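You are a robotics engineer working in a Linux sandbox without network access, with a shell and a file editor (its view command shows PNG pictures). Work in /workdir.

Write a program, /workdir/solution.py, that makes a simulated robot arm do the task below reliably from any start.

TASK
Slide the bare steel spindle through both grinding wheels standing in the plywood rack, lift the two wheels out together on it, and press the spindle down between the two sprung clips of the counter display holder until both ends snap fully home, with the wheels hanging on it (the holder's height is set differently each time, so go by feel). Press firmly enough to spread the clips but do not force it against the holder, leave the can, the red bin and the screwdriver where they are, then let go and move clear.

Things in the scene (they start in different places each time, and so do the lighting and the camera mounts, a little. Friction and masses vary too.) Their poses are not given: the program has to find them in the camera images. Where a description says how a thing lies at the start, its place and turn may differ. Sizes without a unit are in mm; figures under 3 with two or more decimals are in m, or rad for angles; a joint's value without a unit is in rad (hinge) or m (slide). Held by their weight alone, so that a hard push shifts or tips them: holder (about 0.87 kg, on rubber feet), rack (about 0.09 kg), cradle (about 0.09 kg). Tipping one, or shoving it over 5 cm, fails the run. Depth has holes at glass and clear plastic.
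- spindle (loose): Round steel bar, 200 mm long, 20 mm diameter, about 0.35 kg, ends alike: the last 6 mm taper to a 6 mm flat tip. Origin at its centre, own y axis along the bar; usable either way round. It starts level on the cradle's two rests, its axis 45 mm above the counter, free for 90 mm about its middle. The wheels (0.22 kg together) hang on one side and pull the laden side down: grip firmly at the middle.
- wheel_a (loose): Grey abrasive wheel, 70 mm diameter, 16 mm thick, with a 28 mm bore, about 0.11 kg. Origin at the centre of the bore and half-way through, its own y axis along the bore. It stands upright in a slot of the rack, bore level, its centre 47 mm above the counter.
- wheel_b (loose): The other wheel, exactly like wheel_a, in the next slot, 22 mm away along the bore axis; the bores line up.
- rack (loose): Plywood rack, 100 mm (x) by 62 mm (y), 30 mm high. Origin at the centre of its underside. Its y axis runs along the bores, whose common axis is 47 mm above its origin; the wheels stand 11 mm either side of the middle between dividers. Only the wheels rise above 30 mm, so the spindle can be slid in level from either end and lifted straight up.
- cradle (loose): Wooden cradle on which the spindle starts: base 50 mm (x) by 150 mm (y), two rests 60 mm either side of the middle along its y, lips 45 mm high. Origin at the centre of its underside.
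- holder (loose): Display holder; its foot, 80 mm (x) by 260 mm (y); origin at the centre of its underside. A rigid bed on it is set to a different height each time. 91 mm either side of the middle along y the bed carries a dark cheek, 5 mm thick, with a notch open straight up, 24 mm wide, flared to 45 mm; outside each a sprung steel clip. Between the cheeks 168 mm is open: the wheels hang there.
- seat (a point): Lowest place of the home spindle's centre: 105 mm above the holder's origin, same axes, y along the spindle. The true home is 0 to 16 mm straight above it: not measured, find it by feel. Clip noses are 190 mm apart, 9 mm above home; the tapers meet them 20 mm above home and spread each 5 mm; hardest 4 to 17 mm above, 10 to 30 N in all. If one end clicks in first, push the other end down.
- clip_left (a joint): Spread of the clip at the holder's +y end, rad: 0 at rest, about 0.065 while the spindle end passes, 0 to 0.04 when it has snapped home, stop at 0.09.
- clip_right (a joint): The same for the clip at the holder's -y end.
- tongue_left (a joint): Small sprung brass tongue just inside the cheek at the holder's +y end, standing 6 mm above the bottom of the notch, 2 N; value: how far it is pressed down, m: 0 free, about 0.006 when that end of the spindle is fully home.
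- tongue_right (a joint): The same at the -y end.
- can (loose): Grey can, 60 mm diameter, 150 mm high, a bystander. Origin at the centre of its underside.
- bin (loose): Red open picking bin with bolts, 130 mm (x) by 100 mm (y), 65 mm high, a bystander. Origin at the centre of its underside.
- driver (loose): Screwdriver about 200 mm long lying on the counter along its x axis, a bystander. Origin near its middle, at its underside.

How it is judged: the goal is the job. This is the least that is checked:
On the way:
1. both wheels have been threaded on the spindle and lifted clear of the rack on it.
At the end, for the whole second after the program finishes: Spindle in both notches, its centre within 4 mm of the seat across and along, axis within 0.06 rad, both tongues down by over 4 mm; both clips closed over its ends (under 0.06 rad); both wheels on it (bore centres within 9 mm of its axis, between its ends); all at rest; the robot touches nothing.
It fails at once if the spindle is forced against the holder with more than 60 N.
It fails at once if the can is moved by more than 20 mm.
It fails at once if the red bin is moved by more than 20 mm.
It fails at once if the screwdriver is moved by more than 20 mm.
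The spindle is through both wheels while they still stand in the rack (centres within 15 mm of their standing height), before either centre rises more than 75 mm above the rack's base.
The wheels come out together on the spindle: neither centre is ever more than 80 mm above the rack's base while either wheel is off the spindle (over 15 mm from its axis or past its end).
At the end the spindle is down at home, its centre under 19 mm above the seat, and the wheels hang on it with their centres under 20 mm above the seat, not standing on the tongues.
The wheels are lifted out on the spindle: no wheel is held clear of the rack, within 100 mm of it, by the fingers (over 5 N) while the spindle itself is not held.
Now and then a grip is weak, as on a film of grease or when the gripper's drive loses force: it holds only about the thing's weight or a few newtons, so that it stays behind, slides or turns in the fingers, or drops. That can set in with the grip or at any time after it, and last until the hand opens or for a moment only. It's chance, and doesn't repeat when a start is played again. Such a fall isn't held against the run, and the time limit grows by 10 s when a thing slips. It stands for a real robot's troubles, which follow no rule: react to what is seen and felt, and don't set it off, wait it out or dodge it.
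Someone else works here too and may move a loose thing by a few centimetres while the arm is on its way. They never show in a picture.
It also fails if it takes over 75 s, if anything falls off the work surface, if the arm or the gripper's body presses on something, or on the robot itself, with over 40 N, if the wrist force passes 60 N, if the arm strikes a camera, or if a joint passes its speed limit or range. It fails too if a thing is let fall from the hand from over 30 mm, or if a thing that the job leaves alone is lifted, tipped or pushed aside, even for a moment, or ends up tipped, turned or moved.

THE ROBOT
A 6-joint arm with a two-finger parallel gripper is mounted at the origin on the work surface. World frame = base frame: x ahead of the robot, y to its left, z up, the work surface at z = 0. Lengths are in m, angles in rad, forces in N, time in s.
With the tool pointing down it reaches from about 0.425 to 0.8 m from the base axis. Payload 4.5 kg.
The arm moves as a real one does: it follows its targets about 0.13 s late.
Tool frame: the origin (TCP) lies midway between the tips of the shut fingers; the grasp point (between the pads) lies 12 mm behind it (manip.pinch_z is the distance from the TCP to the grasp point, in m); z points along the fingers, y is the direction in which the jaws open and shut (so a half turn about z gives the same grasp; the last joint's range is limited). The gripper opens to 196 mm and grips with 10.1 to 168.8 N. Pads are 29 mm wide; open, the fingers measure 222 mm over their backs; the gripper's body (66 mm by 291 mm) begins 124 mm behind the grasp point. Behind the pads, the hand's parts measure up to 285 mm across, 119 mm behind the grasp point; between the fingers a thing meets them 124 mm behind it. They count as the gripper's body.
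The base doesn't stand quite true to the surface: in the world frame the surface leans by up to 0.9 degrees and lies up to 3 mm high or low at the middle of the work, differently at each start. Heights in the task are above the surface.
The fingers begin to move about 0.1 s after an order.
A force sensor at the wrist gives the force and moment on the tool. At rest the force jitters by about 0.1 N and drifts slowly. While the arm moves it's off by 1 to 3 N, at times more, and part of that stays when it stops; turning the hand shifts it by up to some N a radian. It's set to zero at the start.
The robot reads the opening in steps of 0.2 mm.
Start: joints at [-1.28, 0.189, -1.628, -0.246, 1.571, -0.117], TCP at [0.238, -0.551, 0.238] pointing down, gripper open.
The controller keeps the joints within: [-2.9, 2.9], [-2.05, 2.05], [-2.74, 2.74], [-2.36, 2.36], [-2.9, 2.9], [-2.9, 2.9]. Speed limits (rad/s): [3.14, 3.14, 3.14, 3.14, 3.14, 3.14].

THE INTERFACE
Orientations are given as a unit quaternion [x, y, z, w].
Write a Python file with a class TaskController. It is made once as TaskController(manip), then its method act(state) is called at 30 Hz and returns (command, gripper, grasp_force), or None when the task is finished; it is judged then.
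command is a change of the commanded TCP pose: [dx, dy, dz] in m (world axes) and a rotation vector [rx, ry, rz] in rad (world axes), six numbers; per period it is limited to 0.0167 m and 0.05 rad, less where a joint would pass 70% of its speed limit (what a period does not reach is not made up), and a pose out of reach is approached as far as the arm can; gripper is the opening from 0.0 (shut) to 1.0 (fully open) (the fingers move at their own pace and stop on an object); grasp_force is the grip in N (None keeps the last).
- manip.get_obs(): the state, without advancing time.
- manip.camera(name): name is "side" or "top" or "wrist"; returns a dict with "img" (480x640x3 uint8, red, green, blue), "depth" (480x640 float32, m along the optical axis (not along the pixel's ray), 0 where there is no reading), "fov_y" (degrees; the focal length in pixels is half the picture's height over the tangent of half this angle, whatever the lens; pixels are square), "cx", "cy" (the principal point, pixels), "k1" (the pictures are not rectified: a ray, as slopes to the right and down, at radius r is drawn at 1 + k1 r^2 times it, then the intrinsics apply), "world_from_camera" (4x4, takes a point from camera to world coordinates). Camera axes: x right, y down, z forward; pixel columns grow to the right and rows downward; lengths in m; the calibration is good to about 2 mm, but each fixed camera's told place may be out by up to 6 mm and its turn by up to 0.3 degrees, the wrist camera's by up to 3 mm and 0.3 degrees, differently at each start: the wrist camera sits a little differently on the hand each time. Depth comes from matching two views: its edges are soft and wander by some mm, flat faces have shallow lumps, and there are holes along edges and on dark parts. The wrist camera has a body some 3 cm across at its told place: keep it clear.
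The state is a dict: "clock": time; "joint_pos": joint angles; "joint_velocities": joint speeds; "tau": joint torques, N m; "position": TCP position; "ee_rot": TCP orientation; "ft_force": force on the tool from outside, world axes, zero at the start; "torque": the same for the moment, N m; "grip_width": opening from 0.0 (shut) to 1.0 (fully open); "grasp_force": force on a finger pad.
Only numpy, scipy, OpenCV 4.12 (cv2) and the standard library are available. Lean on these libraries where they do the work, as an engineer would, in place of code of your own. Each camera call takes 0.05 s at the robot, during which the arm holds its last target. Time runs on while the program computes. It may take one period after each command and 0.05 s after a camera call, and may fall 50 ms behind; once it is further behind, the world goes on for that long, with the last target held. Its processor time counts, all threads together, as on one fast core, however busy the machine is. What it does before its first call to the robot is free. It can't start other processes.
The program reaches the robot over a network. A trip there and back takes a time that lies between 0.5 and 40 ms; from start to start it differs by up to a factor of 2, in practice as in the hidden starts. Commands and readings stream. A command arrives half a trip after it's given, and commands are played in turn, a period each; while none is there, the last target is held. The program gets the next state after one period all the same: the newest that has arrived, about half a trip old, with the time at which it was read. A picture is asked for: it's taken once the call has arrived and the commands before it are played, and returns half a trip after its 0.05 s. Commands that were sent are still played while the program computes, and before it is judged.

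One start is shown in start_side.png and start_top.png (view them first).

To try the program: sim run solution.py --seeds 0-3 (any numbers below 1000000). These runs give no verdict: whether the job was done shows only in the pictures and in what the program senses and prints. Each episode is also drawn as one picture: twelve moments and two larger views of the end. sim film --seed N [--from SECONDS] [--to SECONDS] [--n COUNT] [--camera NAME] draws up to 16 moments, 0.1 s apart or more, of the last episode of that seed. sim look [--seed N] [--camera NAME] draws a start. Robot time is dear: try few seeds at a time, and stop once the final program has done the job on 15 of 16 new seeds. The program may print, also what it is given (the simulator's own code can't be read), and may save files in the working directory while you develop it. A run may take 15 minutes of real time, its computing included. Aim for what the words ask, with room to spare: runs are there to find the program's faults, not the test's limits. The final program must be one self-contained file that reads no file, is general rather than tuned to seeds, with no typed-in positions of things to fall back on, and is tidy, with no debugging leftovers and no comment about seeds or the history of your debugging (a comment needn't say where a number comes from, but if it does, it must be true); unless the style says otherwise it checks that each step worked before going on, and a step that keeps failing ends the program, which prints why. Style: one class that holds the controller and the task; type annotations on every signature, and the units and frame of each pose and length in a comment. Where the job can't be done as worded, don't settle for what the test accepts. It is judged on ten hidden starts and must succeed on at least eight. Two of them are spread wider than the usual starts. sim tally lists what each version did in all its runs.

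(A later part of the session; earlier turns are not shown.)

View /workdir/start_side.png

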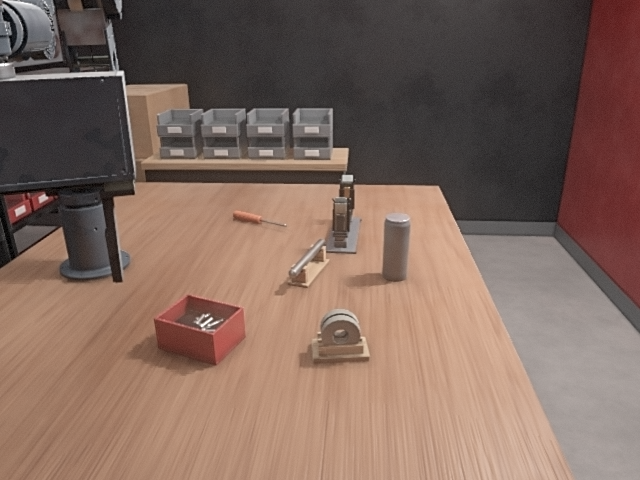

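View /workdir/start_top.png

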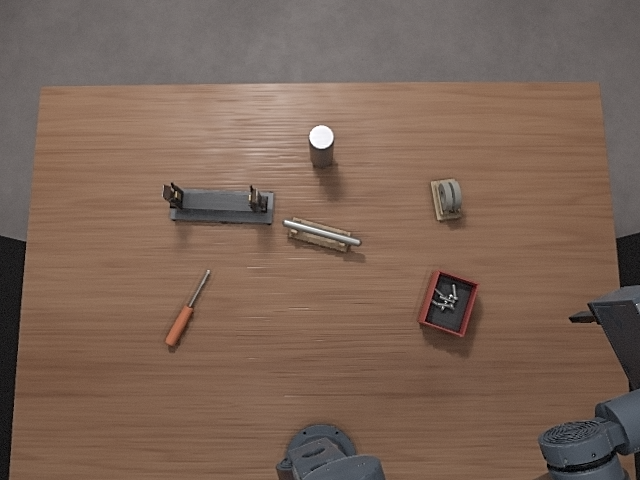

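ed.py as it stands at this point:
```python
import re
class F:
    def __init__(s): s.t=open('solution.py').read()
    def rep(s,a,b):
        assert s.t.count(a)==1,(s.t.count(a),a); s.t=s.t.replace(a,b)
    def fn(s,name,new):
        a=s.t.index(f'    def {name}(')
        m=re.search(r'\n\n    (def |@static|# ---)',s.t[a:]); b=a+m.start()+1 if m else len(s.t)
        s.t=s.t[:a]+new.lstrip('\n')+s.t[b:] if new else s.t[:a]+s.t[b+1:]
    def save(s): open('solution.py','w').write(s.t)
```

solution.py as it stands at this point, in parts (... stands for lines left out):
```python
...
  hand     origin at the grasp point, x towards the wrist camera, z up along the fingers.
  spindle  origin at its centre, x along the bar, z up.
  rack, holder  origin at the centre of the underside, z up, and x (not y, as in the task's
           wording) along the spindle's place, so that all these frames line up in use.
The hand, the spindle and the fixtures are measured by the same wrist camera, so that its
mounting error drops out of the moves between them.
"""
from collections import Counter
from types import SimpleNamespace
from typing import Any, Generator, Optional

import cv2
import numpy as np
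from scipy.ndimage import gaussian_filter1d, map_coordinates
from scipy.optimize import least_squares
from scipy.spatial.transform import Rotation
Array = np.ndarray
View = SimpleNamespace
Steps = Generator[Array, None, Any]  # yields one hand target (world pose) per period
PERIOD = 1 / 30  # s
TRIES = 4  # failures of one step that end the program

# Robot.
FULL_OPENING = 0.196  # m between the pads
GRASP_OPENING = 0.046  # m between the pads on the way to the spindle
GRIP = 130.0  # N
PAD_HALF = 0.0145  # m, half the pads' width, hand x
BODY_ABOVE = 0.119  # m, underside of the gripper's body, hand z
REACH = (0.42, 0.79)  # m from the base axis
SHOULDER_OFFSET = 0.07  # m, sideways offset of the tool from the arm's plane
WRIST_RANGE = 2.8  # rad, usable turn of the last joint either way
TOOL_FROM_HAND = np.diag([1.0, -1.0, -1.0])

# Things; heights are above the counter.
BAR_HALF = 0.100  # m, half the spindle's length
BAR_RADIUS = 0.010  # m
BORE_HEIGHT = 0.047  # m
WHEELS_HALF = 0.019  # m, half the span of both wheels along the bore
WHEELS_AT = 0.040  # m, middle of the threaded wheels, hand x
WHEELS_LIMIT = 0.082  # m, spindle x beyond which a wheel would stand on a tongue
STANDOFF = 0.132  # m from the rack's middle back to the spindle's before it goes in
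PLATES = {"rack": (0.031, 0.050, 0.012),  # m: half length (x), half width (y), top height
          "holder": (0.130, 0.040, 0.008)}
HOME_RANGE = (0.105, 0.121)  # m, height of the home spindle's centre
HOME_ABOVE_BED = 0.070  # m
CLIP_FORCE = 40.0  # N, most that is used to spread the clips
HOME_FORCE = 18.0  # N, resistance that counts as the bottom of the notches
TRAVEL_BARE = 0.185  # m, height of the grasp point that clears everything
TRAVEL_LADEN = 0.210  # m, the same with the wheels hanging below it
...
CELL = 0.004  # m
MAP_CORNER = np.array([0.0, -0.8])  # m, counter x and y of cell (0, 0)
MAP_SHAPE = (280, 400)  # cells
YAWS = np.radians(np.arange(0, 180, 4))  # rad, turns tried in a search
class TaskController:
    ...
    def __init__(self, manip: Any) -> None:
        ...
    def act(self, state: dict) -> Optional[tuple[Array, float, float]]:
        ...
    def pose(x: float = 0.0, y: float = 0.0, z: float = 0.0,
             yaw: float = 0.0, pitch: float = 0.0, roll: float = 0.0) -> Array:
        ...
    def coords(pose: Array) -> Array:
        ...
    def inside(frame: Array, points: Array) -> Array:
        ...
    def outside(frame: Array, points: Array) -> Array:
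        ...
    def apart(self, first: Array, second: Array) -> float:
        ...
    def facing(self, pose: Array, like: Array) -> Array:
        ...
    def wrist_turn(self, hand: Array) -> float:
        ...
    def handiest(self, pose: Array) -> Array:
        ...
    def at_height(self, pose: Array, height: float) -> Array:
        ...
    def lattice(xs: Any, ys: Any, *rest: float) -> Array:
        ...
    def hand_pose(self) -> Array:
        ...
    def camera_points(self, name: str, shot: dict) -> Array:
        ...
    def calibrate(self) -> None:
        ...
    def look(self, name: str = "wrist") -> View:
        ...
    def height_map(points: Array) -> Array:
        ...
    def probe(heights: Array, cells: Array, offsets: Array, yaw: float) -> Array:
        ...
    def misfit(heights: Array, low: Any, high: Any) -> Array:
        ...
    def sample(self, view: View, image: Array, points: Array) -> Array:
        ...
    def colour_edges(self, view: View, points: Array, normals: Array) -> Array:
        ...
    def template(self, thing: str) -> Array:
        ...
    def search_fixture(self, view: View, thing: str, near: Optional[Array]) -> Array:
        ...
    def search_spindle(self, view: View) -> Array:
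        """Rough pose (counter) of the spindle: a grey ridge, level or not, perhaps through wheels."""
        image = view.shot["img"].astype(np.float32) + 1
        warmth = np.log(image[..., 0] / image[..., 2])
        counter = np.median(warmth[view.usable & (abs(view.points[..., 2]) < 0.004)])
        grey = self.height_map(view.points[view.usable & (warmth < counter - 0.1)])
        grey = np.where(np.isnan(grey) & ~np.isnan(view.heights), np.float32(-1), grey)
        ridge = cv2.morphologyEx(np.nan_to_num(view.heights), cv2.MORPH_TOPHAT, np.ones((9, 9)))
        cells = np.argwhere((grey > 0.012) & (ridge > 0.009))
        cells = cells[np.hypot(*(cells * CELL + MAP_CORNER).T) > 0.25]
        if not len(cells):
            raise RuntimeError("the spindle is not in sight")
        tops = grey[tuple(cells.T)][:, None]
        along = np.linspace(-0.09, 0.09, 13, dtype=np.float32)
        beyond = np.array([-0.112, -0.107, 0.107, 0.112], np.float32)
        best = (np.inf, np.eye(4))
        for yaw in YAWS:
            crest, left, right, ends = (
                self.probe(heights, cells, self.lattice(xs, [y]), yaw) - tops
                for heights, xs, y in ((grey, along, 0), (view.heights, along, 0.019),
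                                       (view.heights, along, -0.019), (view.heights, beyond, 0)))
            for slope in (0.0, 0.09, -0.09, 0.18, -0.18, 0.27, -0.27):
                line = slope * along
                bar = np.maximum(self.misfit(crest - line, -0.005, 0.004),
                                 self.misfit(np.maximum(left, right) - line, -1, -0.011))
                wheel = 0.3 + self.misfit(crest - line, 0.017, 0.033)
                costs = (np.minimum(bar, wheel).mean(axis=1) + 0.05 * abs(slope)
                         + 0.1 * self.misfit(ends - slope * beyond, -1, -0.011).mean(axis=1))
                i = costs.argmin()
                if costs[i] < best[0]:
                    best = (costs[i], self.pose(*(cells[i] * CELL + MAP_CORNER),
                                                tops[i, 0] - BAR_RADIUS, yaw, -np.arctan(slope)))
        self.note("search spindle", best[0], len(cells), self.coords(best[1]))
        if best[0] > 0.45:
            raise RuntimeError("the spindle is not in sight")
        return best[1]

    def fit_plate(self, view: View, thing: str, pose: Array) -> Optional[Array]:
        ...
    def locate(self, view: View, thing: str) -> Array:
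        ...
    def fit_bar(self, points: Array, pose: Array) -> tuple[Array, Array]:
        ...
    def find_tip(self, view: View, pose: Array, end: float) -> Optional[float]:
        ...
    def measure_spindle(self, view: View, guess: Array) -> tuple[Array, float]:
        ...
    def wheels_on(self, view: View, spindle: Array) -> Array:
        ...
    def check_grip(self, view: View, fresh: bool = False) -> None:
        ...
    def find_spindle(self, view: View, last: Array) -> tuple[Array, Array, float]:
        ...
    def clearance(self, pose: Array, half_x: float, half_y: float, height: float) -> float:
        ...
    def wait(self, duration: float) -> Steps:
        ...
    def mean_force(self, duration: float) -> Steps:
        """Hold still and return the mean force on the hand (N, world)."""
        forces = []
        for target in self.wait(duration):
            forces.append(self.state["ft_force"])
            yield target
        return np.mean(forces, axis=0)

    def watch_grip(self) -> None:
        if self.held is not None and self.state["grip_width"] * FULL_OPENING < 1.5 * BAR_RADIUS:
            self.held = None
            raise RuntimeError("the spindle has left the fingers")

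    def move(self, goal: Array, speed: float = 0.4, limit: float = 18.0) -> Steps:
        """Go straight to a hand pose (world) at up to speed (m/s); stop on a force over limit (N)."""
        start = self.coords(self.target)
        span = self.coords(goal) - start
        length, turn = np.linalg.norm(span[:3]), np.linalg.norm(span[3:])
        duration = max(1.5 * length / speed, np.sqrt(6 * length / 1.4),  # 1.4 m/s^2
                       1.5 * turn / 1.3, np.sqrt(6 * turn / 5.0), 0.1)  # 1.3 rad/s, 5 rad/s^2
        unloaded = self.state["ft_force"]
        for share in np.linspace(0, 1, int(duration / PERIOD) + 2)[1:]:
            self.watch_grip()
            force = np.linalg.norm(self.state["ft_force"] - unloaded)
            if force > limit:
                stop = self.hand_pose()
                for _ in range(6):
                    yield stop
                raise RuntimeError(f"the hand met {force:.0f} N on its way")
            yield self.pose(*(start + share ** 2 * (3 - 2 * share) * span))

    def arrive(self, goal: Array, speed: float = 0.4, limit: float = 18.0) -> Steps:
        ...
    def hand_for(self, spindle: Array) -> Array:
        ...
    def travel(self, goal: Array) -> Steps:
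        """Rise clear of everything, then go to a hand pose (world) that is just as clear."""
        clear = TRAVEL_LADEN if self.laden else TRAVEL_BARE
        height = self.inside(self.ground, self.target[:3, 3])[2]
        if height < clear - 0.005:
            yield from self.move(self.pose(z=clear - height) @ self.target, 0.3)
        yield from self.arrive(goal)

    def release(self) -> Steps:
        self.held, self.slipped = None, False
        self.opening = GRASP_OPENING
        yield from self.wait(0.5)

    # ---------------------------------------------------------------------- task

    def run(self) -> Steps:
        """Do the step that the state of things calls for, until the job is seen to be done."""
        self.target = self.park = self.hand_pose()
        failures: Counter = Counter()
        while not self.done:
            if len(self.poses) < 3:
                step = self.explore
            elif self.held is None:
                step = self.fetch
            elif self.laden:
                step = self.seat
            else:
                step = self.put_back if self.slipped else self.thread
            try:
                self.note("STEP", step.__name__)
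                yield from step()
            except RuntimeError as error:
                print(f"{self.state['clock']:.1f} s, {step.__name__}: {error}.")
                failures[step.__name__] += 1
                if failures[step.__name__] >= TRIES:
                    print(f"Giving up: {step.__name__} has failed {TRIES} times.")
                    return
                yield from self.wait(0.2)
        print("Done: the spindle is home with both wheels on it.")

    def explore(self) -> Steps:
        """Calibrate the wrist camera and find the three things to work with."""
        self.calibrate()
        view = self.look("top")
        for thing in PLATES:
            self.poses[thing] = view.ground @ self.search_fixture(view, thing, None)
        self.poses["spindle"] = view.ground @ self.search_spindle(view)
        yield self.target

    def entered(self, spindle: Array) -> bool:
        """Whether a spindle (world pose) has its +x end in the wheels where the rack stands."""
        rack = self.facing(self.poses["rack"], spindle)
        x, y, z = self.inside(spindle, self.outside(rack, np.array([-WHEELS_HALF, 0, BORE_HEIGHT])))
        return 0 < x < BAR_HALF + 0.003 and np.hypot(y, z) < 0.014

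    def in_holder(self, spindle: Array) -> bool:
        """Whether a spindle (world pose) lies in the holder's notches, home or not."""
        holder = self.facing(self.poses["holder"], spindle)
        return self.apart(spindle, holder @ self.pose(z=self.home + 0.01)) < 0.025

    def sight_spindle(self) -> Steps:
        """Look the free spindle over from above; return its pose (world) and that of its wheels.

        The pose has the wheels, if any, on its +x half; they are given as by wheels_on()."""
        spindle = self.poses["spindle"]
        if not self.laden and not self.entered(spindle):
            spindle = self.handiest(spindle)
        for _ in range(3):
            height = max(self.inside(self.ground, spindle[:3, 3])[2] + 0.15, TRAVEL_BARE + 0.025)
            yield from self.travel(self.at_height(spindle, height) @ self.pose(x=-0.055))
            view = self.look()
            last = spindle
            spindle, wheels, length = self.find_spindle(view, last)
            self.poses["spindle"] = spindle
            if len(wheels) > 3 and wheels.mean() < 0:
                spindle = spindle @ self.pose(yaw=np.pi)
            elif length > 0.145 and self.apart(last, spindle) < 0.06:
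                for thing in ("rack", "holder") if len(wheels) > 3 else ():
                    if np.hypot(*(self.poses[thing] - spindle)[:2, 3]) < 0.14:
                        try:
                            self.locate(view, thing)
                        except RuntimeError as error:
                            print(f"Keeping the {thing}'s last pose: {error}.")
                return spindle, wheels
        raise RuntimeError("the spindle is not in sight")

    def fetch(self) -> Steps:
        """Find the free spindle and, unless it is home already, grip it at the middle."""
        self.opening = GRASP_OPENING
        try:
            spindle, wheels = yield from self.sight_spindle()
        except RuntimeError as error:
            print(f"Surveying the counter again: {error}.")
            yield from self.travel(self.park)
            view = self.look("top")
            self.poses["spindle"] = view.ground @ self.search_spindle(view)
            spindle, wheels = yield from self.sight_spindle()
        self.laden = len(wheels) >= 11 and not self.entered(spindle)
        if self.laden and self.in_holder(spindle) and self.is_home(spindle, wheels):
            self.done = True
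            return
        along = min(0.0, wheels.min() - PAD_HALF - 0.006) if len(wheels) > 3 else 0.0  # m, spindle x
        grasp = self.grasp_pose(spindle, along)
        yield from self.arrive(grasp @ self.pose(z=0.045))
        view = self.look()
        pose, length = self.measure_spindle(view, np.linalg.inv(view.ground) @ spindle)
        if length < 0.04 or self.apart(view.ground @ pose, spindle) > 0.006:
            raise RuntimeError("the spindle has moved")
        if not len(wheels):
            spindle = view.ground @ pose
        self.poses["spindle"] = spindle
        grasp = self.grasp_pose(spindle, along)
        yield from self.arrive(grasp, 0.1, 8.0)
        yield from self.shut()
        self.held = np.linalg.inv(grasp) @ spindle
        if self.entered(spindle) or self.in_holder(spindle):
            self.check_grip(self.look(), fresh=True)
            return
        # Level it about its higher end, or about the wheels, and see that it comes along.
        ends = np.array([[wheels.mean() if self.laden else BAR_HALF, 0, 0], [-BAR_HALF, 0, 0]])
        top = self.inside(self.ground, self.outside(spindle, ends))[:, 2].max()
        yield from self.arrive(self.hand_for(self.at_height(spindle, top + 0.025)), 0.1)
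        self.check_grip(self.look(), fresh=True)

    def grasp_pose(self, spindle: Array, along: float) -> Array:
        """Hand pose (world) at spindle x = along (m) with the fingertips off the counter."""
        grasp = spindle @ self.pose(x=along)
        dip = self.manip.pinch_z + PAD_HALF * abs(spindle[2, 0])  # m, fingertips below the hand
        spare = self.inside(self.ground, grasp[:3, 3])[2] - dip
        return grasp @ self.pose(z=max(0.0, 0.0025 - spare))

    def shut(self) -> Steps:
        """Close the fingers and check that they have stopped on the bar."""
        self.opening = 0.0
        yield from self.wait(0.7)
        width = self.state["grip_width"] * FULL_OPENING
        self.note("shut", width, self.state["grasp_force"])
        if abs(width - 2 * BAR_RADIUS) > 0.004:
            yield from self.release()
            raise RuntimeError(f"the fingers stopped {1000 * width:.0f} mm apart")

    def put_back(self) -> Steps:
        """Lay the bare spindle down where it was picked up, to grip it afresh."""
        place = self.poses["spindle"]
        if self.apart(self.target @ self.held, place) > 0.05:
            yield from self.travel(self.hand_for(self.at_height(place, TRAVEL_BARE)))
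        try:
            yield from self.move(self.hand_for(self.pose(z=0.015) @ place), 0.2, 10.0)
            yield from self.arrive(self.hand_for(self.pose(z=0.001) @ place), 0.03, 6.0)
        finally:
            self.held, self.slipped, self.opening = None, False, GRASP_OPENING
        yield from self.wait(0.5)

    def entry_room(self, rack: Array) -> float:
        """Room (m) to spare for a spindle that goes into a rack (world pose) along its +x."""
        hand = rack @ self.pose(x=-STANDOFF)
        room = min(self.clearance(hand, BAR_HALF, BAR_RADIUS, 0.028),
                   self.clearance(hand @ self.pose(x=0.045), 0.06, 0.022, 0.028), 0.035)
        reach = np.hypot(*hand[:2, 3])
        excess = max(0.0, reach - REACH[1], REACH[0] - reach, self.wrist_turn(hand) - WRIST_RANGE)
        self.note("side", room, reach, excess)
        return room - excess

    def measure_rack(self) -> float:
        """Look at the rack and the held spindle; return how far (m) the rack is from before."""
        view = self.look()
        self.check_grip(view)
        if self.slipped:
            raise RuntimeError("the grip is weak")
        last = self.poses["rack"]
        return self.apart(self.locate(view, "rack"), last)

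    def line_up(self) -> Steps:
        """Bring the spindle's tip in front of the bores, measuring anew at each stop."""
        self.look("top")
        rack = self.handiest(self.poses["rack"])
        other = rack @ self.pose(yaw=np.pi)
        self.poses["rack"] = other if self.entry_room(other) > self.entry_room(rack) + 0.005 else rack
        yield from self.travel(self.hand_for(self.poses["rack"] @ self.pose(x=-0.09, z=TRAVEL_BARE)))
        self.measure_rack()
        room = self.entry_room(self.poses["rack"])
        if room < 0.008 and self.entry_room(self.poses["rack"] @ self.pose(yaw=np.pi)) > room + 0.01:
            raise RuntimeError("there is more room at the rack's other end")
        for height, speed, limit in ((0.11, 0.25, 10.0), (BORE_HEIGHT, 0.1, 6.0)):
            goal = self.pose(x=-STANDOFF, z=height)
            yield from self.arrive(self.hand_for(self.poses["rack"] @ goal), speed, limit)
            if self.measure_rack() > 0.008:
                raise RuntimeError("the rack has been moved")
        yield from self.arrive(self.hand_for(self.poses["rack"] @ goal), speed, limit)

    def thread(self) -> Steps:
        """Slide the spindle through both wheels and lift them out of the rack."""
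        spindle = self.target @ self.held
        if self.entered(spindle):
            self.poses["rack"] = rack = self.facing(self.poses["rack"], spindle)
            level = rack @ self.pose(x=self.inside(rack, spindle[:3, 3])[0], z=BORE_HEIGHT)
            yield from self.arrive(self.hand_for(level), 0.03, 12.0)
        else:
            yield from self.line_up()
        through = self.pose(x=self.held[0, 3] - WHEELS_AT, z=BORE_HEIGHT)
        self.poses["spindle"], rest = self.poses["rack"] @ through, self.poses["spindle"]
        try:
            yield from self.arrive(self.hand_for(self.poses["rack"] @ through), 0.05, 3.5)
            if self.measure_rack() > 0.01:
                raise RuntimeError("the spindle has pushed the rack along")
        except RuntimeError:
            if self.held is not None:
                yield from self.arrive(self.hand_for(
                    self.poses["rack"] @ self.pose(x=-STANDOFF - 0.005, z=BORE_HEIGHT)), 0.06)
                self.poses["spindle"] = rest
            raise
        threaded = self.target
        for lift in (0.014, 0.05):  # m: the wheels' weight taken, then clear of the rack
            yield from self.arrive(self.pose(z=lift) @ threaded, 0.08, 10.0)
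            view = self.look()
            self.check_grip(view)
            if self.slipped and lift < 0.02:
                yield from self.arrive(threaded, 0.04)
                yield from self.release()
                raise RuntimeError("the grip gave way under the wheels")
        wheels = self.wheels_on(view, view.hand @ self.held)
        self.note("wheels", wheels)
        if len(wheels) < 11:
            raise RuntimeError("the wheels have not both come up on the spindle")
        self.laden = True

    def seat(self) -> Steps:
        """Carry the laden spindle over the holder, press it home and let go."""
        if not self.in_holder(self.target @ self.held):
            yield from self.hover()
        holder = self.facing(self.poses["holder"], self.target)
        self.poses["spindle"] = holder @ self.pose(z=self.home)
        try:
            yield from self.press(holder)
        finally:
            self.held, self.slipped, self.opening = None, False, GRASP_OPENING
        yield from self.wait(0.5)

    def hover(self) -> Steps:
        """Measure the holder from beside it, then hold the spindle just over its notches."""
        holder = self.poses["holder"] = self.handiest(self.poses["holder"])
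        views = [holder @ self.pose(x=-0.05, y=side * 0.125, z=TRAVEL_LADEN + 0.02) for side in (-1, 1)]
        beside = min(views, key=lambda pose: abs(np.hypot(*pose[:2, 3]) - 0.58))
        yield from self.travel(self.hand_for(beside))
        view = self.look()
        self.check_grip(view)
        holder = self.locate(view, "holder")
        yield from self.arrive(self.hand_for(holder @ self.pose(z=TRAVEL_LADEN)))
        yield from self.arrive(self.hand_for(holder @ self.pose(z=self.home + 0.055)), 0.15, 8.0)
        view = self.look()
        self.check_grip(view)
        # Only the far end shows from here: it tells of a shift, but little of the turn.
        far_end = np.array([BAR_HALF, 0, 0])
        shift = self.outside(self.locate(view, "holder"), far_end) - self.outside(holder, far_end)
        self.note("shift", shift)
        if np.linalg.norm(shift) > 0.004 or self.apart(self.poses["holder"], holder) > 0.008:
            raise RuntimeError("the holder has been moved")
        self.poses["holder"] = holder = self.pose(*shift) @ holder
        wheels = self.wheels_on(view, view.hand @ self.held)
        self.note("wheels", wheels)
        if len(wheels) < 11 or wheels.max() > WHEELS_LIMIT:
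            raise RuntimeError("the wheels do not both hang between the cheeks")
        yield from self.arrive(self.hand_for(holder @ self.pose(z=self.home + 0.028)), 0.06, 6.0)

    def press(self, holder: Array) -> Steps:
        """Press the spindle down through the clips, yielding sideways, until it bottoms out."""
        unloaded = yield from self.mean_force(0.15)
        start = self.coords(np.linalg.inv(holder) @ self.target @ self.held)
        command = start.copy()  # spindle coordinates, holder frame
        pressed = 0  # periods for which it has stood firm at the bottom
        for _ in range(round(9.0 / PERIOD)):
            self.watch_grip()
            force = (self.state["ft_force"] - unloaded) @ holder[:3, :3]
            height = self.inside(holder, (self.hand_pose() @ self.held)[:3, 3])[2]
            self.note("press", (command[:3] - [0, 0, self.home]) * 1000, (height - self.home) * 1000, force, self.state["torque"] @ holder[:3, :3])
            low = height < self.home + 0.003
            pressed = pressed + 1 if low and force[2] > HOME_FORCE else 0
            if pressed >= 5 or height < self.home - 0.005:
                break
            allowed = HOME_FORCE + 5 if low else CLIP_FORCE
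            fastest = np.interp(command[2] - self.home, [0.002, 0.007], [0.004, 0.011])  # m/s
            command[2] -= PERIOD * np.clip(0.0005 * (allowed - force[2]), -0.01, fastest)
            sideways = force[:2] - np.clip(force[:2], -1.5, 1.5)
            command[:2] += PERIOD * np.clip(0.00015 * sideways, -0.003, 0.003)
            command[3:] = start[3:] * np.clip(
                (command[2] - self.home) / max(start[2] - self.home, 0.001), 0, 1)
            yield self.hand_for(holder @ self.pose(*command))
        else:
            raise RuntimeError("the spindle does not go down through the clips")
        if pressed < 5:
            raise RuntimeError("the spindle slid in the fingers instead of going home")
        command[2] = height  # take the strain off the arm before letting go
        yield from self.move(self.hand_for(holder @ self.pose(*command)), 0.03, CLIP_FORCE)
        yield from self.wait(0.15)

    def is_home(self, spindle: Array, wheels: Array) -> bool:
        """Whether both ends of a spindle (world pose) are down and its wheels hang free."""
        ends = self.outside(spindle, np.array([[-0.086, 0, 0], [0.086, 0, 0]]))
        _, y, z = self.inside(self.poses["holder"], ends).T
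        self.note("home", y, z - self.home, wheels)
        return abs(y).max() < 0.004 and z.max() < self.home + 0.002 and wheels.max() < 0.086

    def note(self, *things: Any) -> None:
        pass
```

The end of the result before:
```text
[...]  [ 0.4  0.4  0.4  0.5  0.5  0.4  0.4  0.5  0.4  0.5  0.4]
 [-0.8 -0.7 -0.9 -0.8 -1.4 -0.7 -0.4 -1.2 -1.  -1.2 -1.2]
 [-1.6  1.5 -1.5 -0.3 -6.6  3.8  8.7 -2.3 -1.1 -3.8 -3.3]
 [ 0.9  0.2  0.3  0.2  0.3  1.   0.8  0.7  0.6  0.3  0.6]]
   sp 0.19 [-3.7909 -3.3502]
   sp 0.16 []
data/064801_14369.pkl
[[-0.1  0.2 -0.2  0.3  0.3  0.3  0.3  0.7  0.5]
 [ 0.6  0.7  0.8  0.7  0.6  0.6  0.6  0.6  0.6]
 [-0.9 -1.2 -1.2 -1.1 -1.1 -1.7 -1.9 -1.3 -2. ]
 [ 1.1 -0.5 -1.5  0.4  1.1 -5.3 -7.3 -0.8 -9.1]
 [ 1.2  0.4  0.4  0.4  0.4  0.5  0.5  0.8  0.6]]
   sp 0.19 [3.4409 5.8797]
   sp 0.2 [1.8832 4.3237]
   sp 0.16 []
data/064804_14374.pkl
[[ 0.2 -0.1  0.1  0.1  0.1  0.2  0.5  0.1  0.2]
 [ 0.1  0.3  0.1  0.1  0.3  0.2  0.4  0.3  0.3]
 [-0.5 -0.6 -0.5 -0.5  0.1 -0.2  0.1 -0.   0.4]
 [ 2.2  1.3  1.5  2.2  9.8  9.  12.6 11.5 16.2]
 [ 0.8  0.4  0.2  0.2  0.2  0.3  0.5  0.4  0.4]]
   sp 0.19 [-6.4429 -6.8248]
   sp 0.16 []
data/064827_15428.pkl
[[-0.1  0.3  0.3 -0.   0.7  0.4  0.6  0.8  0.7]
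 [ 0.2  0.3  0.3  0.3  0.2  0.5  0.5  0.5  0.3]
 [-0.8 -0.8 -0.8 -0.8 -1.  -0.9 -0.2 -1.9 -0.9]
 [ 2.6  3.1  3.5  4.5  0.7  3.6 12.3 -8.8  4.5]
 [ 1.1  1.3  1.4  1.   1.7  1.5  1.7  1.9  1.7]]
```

```bash
cd /workdir; python3 - <<'E'
from ed import F
f=F()
f.rep("(0.0, 0.09, -0.09, 0.18, -0.18, 0.27, -0.27)","np.linspace(-0.45, 0.45, 11, dtype=np.float32)")
f.rep("TRIES = 4 ","TRIES = 5 ")
f.rep("BORE_HEIGHT = 0.047  # m\n","BORE_HEIGHT = 0.047  # m, in the rack\nWHEEL_RADIUS = 0.035  # m\n")
f.rep("WHEELS_LIMIT = 0.082  # m, spindle x beyond which a wheel would stand on a tongue","WHEELS_LIMIT = 0.078  # m, spindle x beyond which a wheel comes too near a tongue\nBOTH_WHEELS = 11  # 2 mm slices of rim that it takes two wheels to cover")
f.rep("BODY_ABOVE = 0.119  # m, underside of the gripper's body, hand z","FINGER_THICKNESS = 0.013  # m\nBODY = (0.033, 0.146, 0.119)  # m, hand frame: the body's half sizes in x and y, its underside's z")
f.fn('clearance','''
    def clearance(self, pose: Array, half_x: float, half_y: float, level: float,
                  with_rack: bool = True) -> float:
        """Distance (m) from a rectangle about a pose (world) to what rises above z = level in it."""
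        cells = np.argwhere(self.obstacles > 0.008)
        tops = np.c_[cells * CELL + MAP_CORNER, self.obstacles[tuple(cells.T)]]
        tops = self.outside(self.ground, tops)
        if not with_rack:
            tops = tops[(abs(self.inside(self.poses["rack"], tops)[:, :2]) > [0.045, 0.06]).any(1)]
        tops = self.inside(pose, tops)
        gaps = abs(tops[tops[:, 2] > level, :2]) - [half_x, half_y]
        return np.hypot(*np.maximum(gaps, 0).T).min(initial=1.0)
''')
f.fn('watch_grip','''
    def watch_grip(self) -> None:
        """Raise if the fingers have closed further than the held bar would let them."""
        if self.held is not None and self.state["grip_width"] * FULL_OPENING < 1.5 * BAR_RADIUS:
            self.poses["spindle"] = self.at_height(self.hand_pose(), BAR_RADIUS)
            self.held, self.slipped = None, False
            raise RuntimeError("the spindle has left the fingers")
''')
f.fn('release','''
    def release(self) -> Steps:
        """Open the fingers, noting where that leaves the spindle."""
        if self.held is not None:
            self.poses["spindle"] = self.hand_pose() @ self.held
        self.held, self.slipped = None, False
        self.opening = GRASP_OPENING
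        yield from self.wait(0.45)
''')
a=f.t.index("    def run(self)")
f.t=f.t[:a]+'''    def run(self) -> Steps:
        """Do the step that the state of things calls for, until the job is seen to be done."""
        self.target = self.park = self.hand_pose()
        failures: Counter = Counter()
        while not self.done:
            if len(self.poses) < 3:
                step = self.explore
            elif self.held is None:
                step = self.fetch
            elif self.laden:
                step = self.seat
            else:
                step = self.set_down if self.slipped else self.thread
            try:
                self.note("STEP", step.__name__)
                yield from step()
            except RuntimeError as error:
                print(f"{self.state['clock']:.1f} s, {step.__name__}: {error}.")
                failures[step.__name__] += 1
                if failures[step.__name__] >= TRIES:
                    print(f"Giving up: {step.__name__} has failed {TRIES} times.")
                    return
                yield from self.wait(0.2)
        print("Done: the spindle is home with both wheels on it.")

    def explore(self) -> Steps:
        """Calibrate the wrist camera and find the three things to work with."""
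        self.calibrate()
        view = self.look("top")
        for thing in PLATES:
            self.poses[thing] = view.ground @ self.search_fixture(view, thing, None)
        self.poses["spindle"] = view.ground @ self.search_spindle(view)
        yield self.target

    def entered(self, spindle: Array) -> bool:
        """Whether a spindle (world pose) has its +x end in the wheels where the rack stands."""
        rack = self.facing(self.poses["rack"], spindle)
        x, y, z = self.inside(spindle, self.outside(rack, np.array([-WHEELS_HALF, 0, BORE_HEIGHT])))
        return -0.02 < x < BAR_HALF + 0.003 and np.hypot(y, z) < 0.014

    def in_holder(self, spindle: Array) -> bool:
        """Whether a spindle (world pose) lies in the holder's notches, home or not."""
        ends = self.outside(spindle, np.array([[-BAR_HALF, 0, 0], [BAR_HALF, 0, 0]]))
        x, y, z = self.inside(self.poses["holder"], ends).T
        return abs(x.mean()) < 0.04 and abs(y).max() < 0.012 and abs(z - self.home - 0.008).max() < 0.017

    def is_home(self, spindle: Array, wheels: Array) -> bool:
        """Whether a spindle (world pose) is down on both tongues with its wheels between them."""
        ends = self.outside(spindle, np.array([[-0.086, 0, 0], [0.086, 0, 0]]))
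        _, y, z = self.inside(self.poses["holder"], ends).T
        self.note("home", y, z - self.home, wheels)
        return abs(y).max() < 0.004 and z.max() < self.home + 0.0017 and wheels.max() < 0.086

    # Fetching the spindle: at first from the cradle, later from wherever it has come to lie.

    def headed(self, spindle: Array, wheels: Array) -> Array:
        """The spindle's pose (world) or its half turn: +x to the wheels, else as is handiest."""
        turned = spindle @ self.pose(yaw=np.pi)
        if len(wheels) > 3:
            return spindle if wheels.mean() > -0.01 else turned
        return next(filter(self.entered, (spindle, turned)), self.handiest(spindle))

    def sight_spindle(self) -> Steps:
        """Look the free spindle over from above; return its pose (world) and wheels_on() it."""
        spindle = self.poses["spindle"]
        if not self.laden:
            spindle = self.headed(spindle, np.empty(0))
        for _ in range(4):
            height = max(self.inside(self.ground, spindle[:3, 3])[2] + 0.15, TRAVEL_LADEN)
            yield from self.travel(self.at_height(spindle, height) @ self.pose(x=-0.055))
            view = self.look()
            last = spindle
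            spindle, wheels, length = self.find_spindle(view, last)
            for thing in PLATES if len(wheels) else ():
                if np.hypot(*(self.poses[thing] - spindle)[:2, 3]) < 0.13:
                    with suppress(RuntimeError):  # its last pose will do if it is covered
                        self.locate(view, thing)
            if self.in_holder(spindle):  # the clips hide the tips, but they also centre them
                spindle = spindle @ self.pose(self.inside(spindle, self.outside(
                    self.poses["holder"], np.array([0, 0, self.home])))[0])
                wheels = self.wheels_on(view, np.linalg.inv(view.ground) @ spindle)
            self.poses["spindle"] = spindle = self.headed(spindle, wheels)
            if self.apart(last, spindle) < 0.05:
                if length > 0.145:
                    return spindle, wheels
                break
        raise RuntimeError("the spindle is not in sight")

    def grasp_pose(self, spindle: Array, wheels: Array) -> Array:
        """Hand pose (world) as near the spindle's middle as the wheels and the room allow."""
        nearest = wheels.min() - PAD_HALF - 0.006 if len(wheels) > 3 else BAR_HALF  # m, spindle x
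        first = min(0.0, nearest)
        others = [x for x in (-0.015, 0.015, -0.03, 0.03, -0.045, 0.045) if x < nearest]
        for along in [first] + others:
            grasp = spindle @ self.pose(along)
            dip = self.manip.pinch_z + PAD_HALF * abs(spindle[2, 0])  # m, fingertips below the hand
            spare = self.inside(self.ground, grasp[:3, 3])[2] - dip
            grasp = grasp @ self.pose(z=max(0.0, 0.0025 - spare))
            fingers = [grasp @ self.pose(y=side * (GRASP_OPENING + FINGER_THICKNESS) / 2)
                       for side in (-1, 1)]
            room = min(self.clearance(grasp, *BODY[:2], BODY[2] - 0.003),
                       *(self.clearance(finger, PAD_HALF, FINGER_THICKNESS / 2, -self.manip.pinch_z)
                         for finger in fingers))
            self.note("grasp", along, room)
            if room > 0:
                return grasp
        raise RuntimeError("there is no room for the hand at the spindle")

    def confirm_spindle(self, spindle: Array) -> Array:
        """Measure the spindle from close by (world poses); raise if it is no longer there."""
        view = self.look()
        pose, length = self.measure_spindle(view, np.linalg.inv(view.ground) @ spindle)
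        if length < 0.03 or self.apart(view.ground @ pose, spindle) > 0.007:
            raise RuntimeError("the spindle has moved")
        return view.ground @ pose

    def fetch(self) -> Steps:
        """Find the free spindle and, unless it is home already, grip it and lift it level."""
        self.opening = GRASP_OPENING
        try:
            spindle, wheels = yield from self.sight_spindle()
        except RuntimeError as error:
            print(f"Surveying the counter again: {error}.")
            yield from self.travel(self.park)
            view = self.look("top")
            self.poses["spindle"] = self.handiest(view.ground @ self.search_spindle(view))
            spindle, wheels = yield from self.sight_spindle()
        entered, in_holder = self.entered(spindle), self.in_holder(spindle)
        self.laden = len(wheels) >= BOTH_WHEELS and not entered
        if self.laden and in_holder and self.is_home(spindle, wheels):
            self.done = True
            return
        if len(wheels) > 3 and not (self.laden or entered):
            raise RuntimeError("a wheel has come off the spindle")

        grip = np.linalg.inv(spindle) @ self.grasp_pose(spindle, wheels)  # hand pose, spindle frame
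        yield from self.arrive(spindle @ grip @ self.pose(z=0.045))
        if not len(wheels):
            spindle = self.confirm_spindle(spindle)
        yield from self.arrive(spindle @ grip, 0.1, 8.0)
        if not len(wheels):
            self.confirm_spindle(spindle)
        self.opening = 0.0
        yield from self.wait(0.5)
        width = self.state["grip_width"] * FULL_OPENING
        if abs(width - 2 * BAR_RADIUS) > 0.004:
            yield from self.release()
            raise RuntimeError(f"the fingers stopped {1000 * width:.0f} mm apart")
        self.held = np.linalg.inv(grip)
        if not (entered or in_holder):
            yield from self.lift_level(spindle, wheels)
        self.check_grip(self.look(), fresh=True)
        if self.slipped and not self.laden:
            yield from self.arrive(self.hand_for(spindle), 0.05, 8.0)
            yield from self.release()
            raise RuntimeError("the grip is weak")
        self.slipped = self.slipped or (abs(self.held[0, 3]) > 0.012 and not len(wheels))

    def lift_level(self, spindle: Array, wheels: Array) -> Steps:
        """Level the spindle just gripped (world pose) and lift it off what it lies on."""
        ends = np.array([[wheels.mean() if self.laden else BAR_HALF, 0, 0], [-BAR_HALF, 0, 0]])
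        top = self.inside(self.ground, self.outside(spindle, ends))[:, 2].max()
        if self.laden and wheels.max() > WHEELS_LIMIT - 0.004 and top < WHEEL_RADIUS + 0.005:
            # The wheels stand on the counter: push the spindle further through them.
            spindle = self.at_height(spindle, WHEEL_RADIUS)
            yield from self.arrive(self.hand_for(spindle), 0.04, 10.0)
            spindle = spindle @ self.pose(wheels.max() - WHEELS_AT - WHEELS_HALF - 0.003)
            yield from self.arrive(self.hand_for(spindle), 0.04, 8.0)
        yield from self.arrive(self.hand_for(self.at_height(spindle, top + 0.025)), 0.1)

    def set_down(self) -> Steps:
        """Lay the spindle on the nearest free part of the counter, to grip it afresh."""
        height = WHEEL_RADIUS - 0.004 if self.laden else BAR_RADIUS  # m, of its axis
        here = self.at_height(self.target @ self.held, height)
        shifts = self.lattice(np.linspace(-0.3, 0.3, 21), np.linspace(-0.3, 0.3, 21))
        for shift in shifts[np.hypot(*shifts.T).argsort()]:
            place = here @ self.pose(*shift)
            if (0.46 < np.hypot(*place[:2, 3]) < 0.72 and self.wrist_turn(place) < WRIST_RANGE
                    and self.clearance(place, BAR_HALF + 0.02, 0.04, 0.008 - height) > 0.025
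                    and self.clearance(place, *BODY[:2], BODY[2] - 0.02) > 0.03):
                break
        else:
            raise RuntimeError("there is no room to lay the spindle down")
        yield from self.travel(self.hand_for(self.at_height(place, TRAVEL_LADEN)))
        with suppress(RuntimeError):  # if it hangs out of sight, the counter will be felt
            self.check_grip(self.look())
        above = self.hand_for(place)
        above = self.pose(z=max(0.0, 0.014 - self.inside(self.ground, above[:3, 3])[2])) @ above
        with suppress(RuntimeError):  # touching down early is as good
            yield from self.arrive(self.pose(z=0.02) @ above, 0.2, 10.0)
            yield from self.arrive(above, 0.03, 8.0)
        yield from self.release()

    # Threading.

    def entry_room(self, bore: Array) -> float:
        """Room (m) to spare for a spindle that goes in along +x of a pose (world) in the bores."""
        hand = bore @ self.pose(-STANDOFF)
        room = min(self.clearance(hand, BAR_HALF, BAR_RADIUS, -0.018, with_rack=False),
                   self.clearance(hand @ self.pose(0.045), 0.06, 0.022, -0.018, with_rack=False))
        reach = np.hypot(*hand[:2, 3])
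        excess = max(0.0, reach - REACH[1], REACH[0] - reach, self.wrist_turn(hand) - WRIST_RANGE)
        self.note("side", room, reach, excess)
        return min(room, 0.035) - excess

    def best_entry(self) -> Array:
        """The way in with most room, as a pose in the rack frame at the middle of the bores.

        Either end will do; going in a little downhill keeps the tail over low things."""
        def merit(entry: Array) -> float:
            bore = self.poses["rack"] @ entry
            turn = abs(self.coords(bore)[3] - self.coords(self.target)[3])
            return self.entry_room(bore) - 0.002 * turn - 0.25 * abs(entry[2, 0])

        return max((self.pose(z=BORE_HEIGHT, yaw=yaw, pitch=pitch)
                    for yaw in (0.0, np.pi) for pitch in (0.0, 0.1)), key=merit)

    def measure_rack(self) -> float:
        """Look at the rack and the held spindle; return how far (m) the rack is from before."""
        view = self.look()
        self.check_grip(view)
        if self.slipped:
            raise RuntimeError("the grip is weak")
        last = self.poses["rack"]
        return self.apart(self.locate(view, "rack"), last)

    def line_up(self) -> Steps:
        """Bring the tip in front of the bores, measuring at each stop; return best_entry()."""
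        self.look("top")
        entry = self.best_entry()
        above = self.at_height(self.poses["rack"] @ entry, TRAVEL_BARE) @ self.pose(-0.09)
        yield from self.travel(self.hand_for(above))
        self.measure_rack()
        room = self.entry_room(self.poses["rack"] @ entry)
        if room < 0.008 and self.entry_room(self.poses["rack"] @ self.best_entry()) > room + 0.01:
            raise RuntimeError("there is a better way into the rack")
        for rise, speed, limit in ((0.063, 0.25, 10.0), (0.0, 0.1, 6.0)):  # m, m/s, N
            goal = self.pose(z=rise) @ entry @ self.pose(-STANDOFF)  # spindle pose, rack frame
            yield from self.arrive(self.hand_for(self.poses["rack"] @ goal), speed, limit)
            if self.measure_rack() > 0.008:
                raise RuntimeError("the rack has been moved")
        return entry

    def slide_in(self, entry: Array) -> Steps:
        """Slide the spindle in along an entry (rack frame), checking that the rack stays put."""
        start = self.inside(self.poses["rack"] @ entry, (self.target @ self.held)[:3, 3])[0]
        end = self.held[0, 3] - WHEELS_AT  # m, like the stops: the spindle's middle, entry x
        for stop in [x for x in (-0.108, -0.076) if x > start + 0.005] + [end]:
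            goal = self.poses["rack"] @ entry @ self.pose(stop)
            yield from self.arrive(self.hand_for(goal), 0.06, 4.0)
            if self.measure_rack() > 0.008:
                raise RuntimeError("the spindle pushes the rack along")

    def thread(self) -> Steps:
        """Slide the spindle through both wheels and lift them out of the rack."""
        spindle = self.target @ self.held
        if self.entered(spindle):
            self.poses["rack"] = self.facing(self.poses["rack"], spindle)
            entry = self.pose(z=BORE_HEIGHT)
            bore = self.poses["rack"] @ entry
            level = bore @ self.pose(self.inside(bore, spindle[:3, 3])[0])
            yield from self.arrive(self.hand_for(level), 0.03, 12.0)
        else:
            entry = yield from self.line_up()
        try:
            yield from self.slide_in(entry)
        except RuntimeError:
            if self.slipped:
                yield from self.release()
            elif self.held is not None:
                depth = self.inside(self.poses["rack"] @ entry, self.target[:3, 3])[0]
                yield from self.arrive(self.target @ self.pose(-STANDOFF - 0.005 - depth), 0.06)
            raise
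        threaded = self.target
        yield from self.arrive(self.pose(z=0.012) @ threaded, 0.05, 10.0)
        with suppress(RuntimeError):  # a spindle out of sight counts as slipped
            self.check_grip(self.look())
        if self.slipped:
            yield from self.arrive(threaded, 0.04)
            yield from self.release()
            raise RuntimeError("the grip gave way under the wheels")
        self.laden = True
        yield from self.arrive(self.pose(z=0.045) @ threaded, 0.1, 10.0)
        self.check_load(self.look())

    # Seating.

    def check_load(self, view: View) -> Array:
        """Check the grip and that both wheels hang on the spindle; return wheels_on() it."""
        self.check_grip(view)
        wheels = self.wheels_on(view, view.hand @ self.held)
        self.note("wheels", wheels)
        if len(wheels) < BOTH_WHEELS:
            raise RuntimeError("the wheels are not both on the spindle")
        return wheels

    def seat(self) -> Steps:
        """Carry the laden spindle over the holder, press it home and let go."""
        if not self.in_holder(self.target @ self.held):
            yield from self.hover()
        holder = self.facing(self.poses["holder"], self.target)
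        try:
            yield from self.press(holder)
        except RuntimeError:
            if self.held is not None and self.inside(
                    holder, (self.hand_pose() @ self.held)[:3, 3])[2] < self.home + 0.012:
                yield from self.release()  # the clips may have it: do not pull
            elif self.held is not None:
                yield from self.arrive(self.pose(z=0.04) @ self.target, 0.1, 2 * CLIP_FORCE)
            raise
        yield from self.release()

    def hover(self) -> Steps:
        """Measure the holder from beside it, then hold the spindle just over its notches."""
        holder = self.poses["holder"] = self.handiest(self.poses["holder"])
        sides = [holder @ self.pose(-0.05, side * 0.125, TRAVEL_LADEN + 0.02) for side in (-1, 1)]
        beside = min(sides, key=lambda pose: abs(np.hypot(*pose[:2, 3]) - 0.58))
        yield from self.travel(self.hand_for(beside))
        view = self.look()
        wheels = self.check_load(view)
        holder = self.locate(view, "holder")
        yield from self.stop_if_astray(wheels)
        yield from self.arrive(self.hand_for(holder @ self.pose(z=TRAVEL_LADEN)))
        for rise in (0.072, 0.042):  # m above home: the wheels, then the bar, just over the clips
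            yield from self.arrive(self.hand_for(holder @ self.pose(z=self.home + rise)), 0.1, 6.0)
            view = self.look()
            wheels = self.check_load(view)
            # Only the far end shows from here: it tells of a shift, but little of the turn.
            far_end = np.array([BAR_HALF, 0, 0])
            shift = self.outside(self.locate(view, "holder"), far_end) - self.outside(holder, far_end)
            self.note("shift", shift)
            if np.linalg.norm(shift) > 0.004 or self.apart(self.poses["holder"], holder) > 0.008:
                raise RuntimeError("the holder has been moved")
            self.poses["holder"] = holder = self.pose(*shift) @ holder
            yield from self.stop_if_astray(wheels)
        yield from self.arrive(self.hand_for(holder @ self.pose(z=self.home + 0.028)), 0.05, 5.0)

    def stop_if_astray(self, wheels: Array) -> Steps:
        """If the wheels (as by wheels_on()) would not fit between the tongues, lay it all down."""
        if wheels.max() > WHEELS_LIMIT:
            yield from self.set_down()
            raise RuntimeError("the wheels have slid towards the tip")

    def press(self, holder: Array) -> Steps:
        """Press the spindle down through the clips, yielding sideways, until it bottoms out."""
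        unloaded = yield from self.mean_force(0.15)
        start = self.coords(np.linalg.inv(holder) @ self.target @ self.held)
        command = start.copy()  # as by coords(): the spindle in the holder frame
        firm = 0  # periods for which it has stood firm at the bottom
        for _ in range(round(9.0 / PERIOD)):
            self.watch_grip()
            force = (self.state["ft_force"] - unloaded) @ holder[:3, :3]  # N, holder frame
            height = self.inside(holder, (self.hand_pose() @ self.held)[:3, 3])[2]
            self.note("press", (command[:3] - [0, 0, self.home]) * 1000, (height - self.home) * 1000, force, self.state["torque"] @ holder[:3, :3])
            low = height < self.home + 0.003
            firm = firm + 1 if low and force[2] > HOME_FORCE else 0
            if firm >= 5:
                break
            if height < self.home - 0.005:
                raise RuntimeError("the spindle slides in the fingers instead of going home")
            if not low and (abs(force[:2]) > np.array([12.0, 5.0]) + 0.15 * abs(force[2])).any():
                raise RuntimeError("the spindle bears sideways on the holder")
            allowed = HOME_FORCE + 5 if low else CLIP_FORCE
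            fastest = np.interp(command[2] - self.home, [0.002, 0.007], [0.004, 0.011])  # m/s
            command[2] -= PERIOD * np.clip(0.0007 * (allowed - force[2]), -0.01, fastest)
            sideways = force[:2] - np.clip(force[:2], -1.5, 1.5)
            command[:2] += PERIOD * np.clip(0.00025 * sideways, -0.003, 0.003)
            command[3:] = start[3:] * np.clip(  # level by the time it is home
                (command[2] - self.home) / max(start[2] - self.home, 0.001), 0, 1)
            yield self.hand_for(holder @ self.pose(*command))
        else:
            raise RuntimeError("the spindle does not go down through the clips")
        command[2] = height  # take the strain off the arm before letting go
        yield from self.move(self.hand_for(holder @ self.pose(*command)), 0.03, CLIP_FORCE)
        yield from self.wait(0.15)

    def note(self, *things: Any) -> None:
        pass
'''
f.rep("from collections import Counter\n","from collections import Counter\nfrom contextlib import suppress\n")
f.save()
E
cat > inj.py <<'E'

# fault injection for development only: (step, seconds into it, kind, duration)
def POST(s,st,r):
    if r is None: return r
    if not hasattr(s,'plan'):
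        import fcntl
        with open('plans.txt','r+') as fh:
            fcntl.flock(fh,fcntl.LOCK_EX); L=fh.read().split('\n'); fh.seek(0); fh.truncate(); fh.write('\n'.join(L[1:]))
        s.plan=eval(L[0]); print('PLAN',s.plan); s.on=None; s.t0=None; s.op=19.95
    if not s.plan: return r
    cond,delay,kind,dur=s.plan[0]
    g=s.script; names=[]
    while g is not None: names.append(g.gi_code.co_name); g=g.gi_yieldfrom
    if s.t0 is None and cond in names: s.t0=st['clock']
    if s.t0 is not None and st['clock']>=s.t0+delay:
        if s.on is None: s.on=st['clock']; print('INJECT',kind,round(s.on,2))
        if st['clock']>s.on+dur or r[1]>0.1:
            s.plan.pop(0); s.t0=s.on=None; return r
        if kind=='drop': return r[0],0.024/0.196,r[2]
        if kind=='soft': return r[0],r[1],10.1
        return r[0],kind/196,r[2]
    return r
E
sed -i 's/import fcntl//; s/fcntl.flock(fh,fcntl.LOCK_EX); //' inj.py
python3 - <<'E'
s=open('inj.py').read()
a=s.index("        with open");b=s.index("print('PLAN'")
s=s[:a]+"        s.plan=list(PLAN); "+s[b:]
open('inj.py','w').write(s)
E
cat > go.sh <<'E'
#!/bin/bash
# go.sh seed plan
(cat solution.py dbg_tail.py inj.py; echo "PLAN=$2") > dbg_$1.py; sim run dbg_$1.py --seeds $1 | grep -v '^1 run'
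E
chmod +x go.sh
./go.sh 20 "[('line_up',1.2,'drop',0.3)]" > o1 & ./go.sh 21 "[('slide_in',1.3,'drop',0.3)]" >o2 & ./go.sh 22 "[('hover',1.5,'drop',0.3)]" >o3 &  ./go.sh 23 "[('press',0.8,'soft',9)]" >o4; wait; cat o1 o2 o3 o4
```

```text
seed 20: ran (13.95 s, 0.36 s of it while the program computed)
  peaks (forces smoothed over 0.04 s; joint_speed as a share of its limit): {'wrist_N': 5.45, 'joint_speed': 0.4}
  printed:
    PLAN [('line_up', 1.2, 'drop', 0.3)]
    INJECT drop 7.58
    8.1 s, thread: the spindle has left the fingers.
    10.0 s, fetch: there is no room for the hand at the spindle.
    10.7 s, fetch: there is no room for the hand at the spindle.
    11.3 s, fetch: there is no room for the hand at the spindle.
    11.9 s, fetch: there is no room for the hand at the spindle.
    12.6 s, fetch: there is no room for the hand at the spindle.
    Giving up: fetch has failed 5 times.
    log 065556_23348
seed 20 drawn, picture: /workdir/pics/film_19_20.png
seed 21: ran (38.79 s, 1.46 s of it while the program computed)
  peaks (forces smoothed over 0.04 s; joint_speed as a share of its limit): {'wrist_N': 22.62, 'joint_speed': 0.44}
  printed:
    PLAN [('slide_in', 1.3, 'drop', 0.3)]
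    INJECT drop 14.67
    15.2 s, thread: the spindle has left the fingers.
    Done: the spindle is home with both wheels on it.
    log 065556_23349
seed 21 drawn, picture: /workdir/pics/film_18_21.png
seed 22: ran (44.26 s, 1.23 s of it while the program computed)
  peaks (forces smoothed over 0.04 s; joint_speed as a share of its limit): {'wrist_N': 16.72, 'joint_speed': 0.42}
  printed:
    PLAN [('hover', 1.5, 'drop', 0.3)]
    INJECT drop 20.29
    20.8 s, seat: the spindle has left the fingers.
    Done: the spindle is home with both wheels on it.
    log 065556_23353
seed 22 drawn, picture: /workdir/pics/film_17_22.png
seed 23: ran (36.13 s, 1.38 s of it while the program computed)
  peaks (forces smoothed over 0.04 s; joint_speed as a share of its limit): {'wrist_N': 15.93, 'joint_speed': 0.45}; upsets: ['holder was moved 27 mm at 2.8 s']
  printed:
    PLAN [('press', 0.8, 'soft', 9)]
    INJECT soft 28.87
    Done: the spindle is home with both wheels on it.
    log 065556_23347
seed 23 drawn, picture: /workdir/pics/film_16_23.png
```

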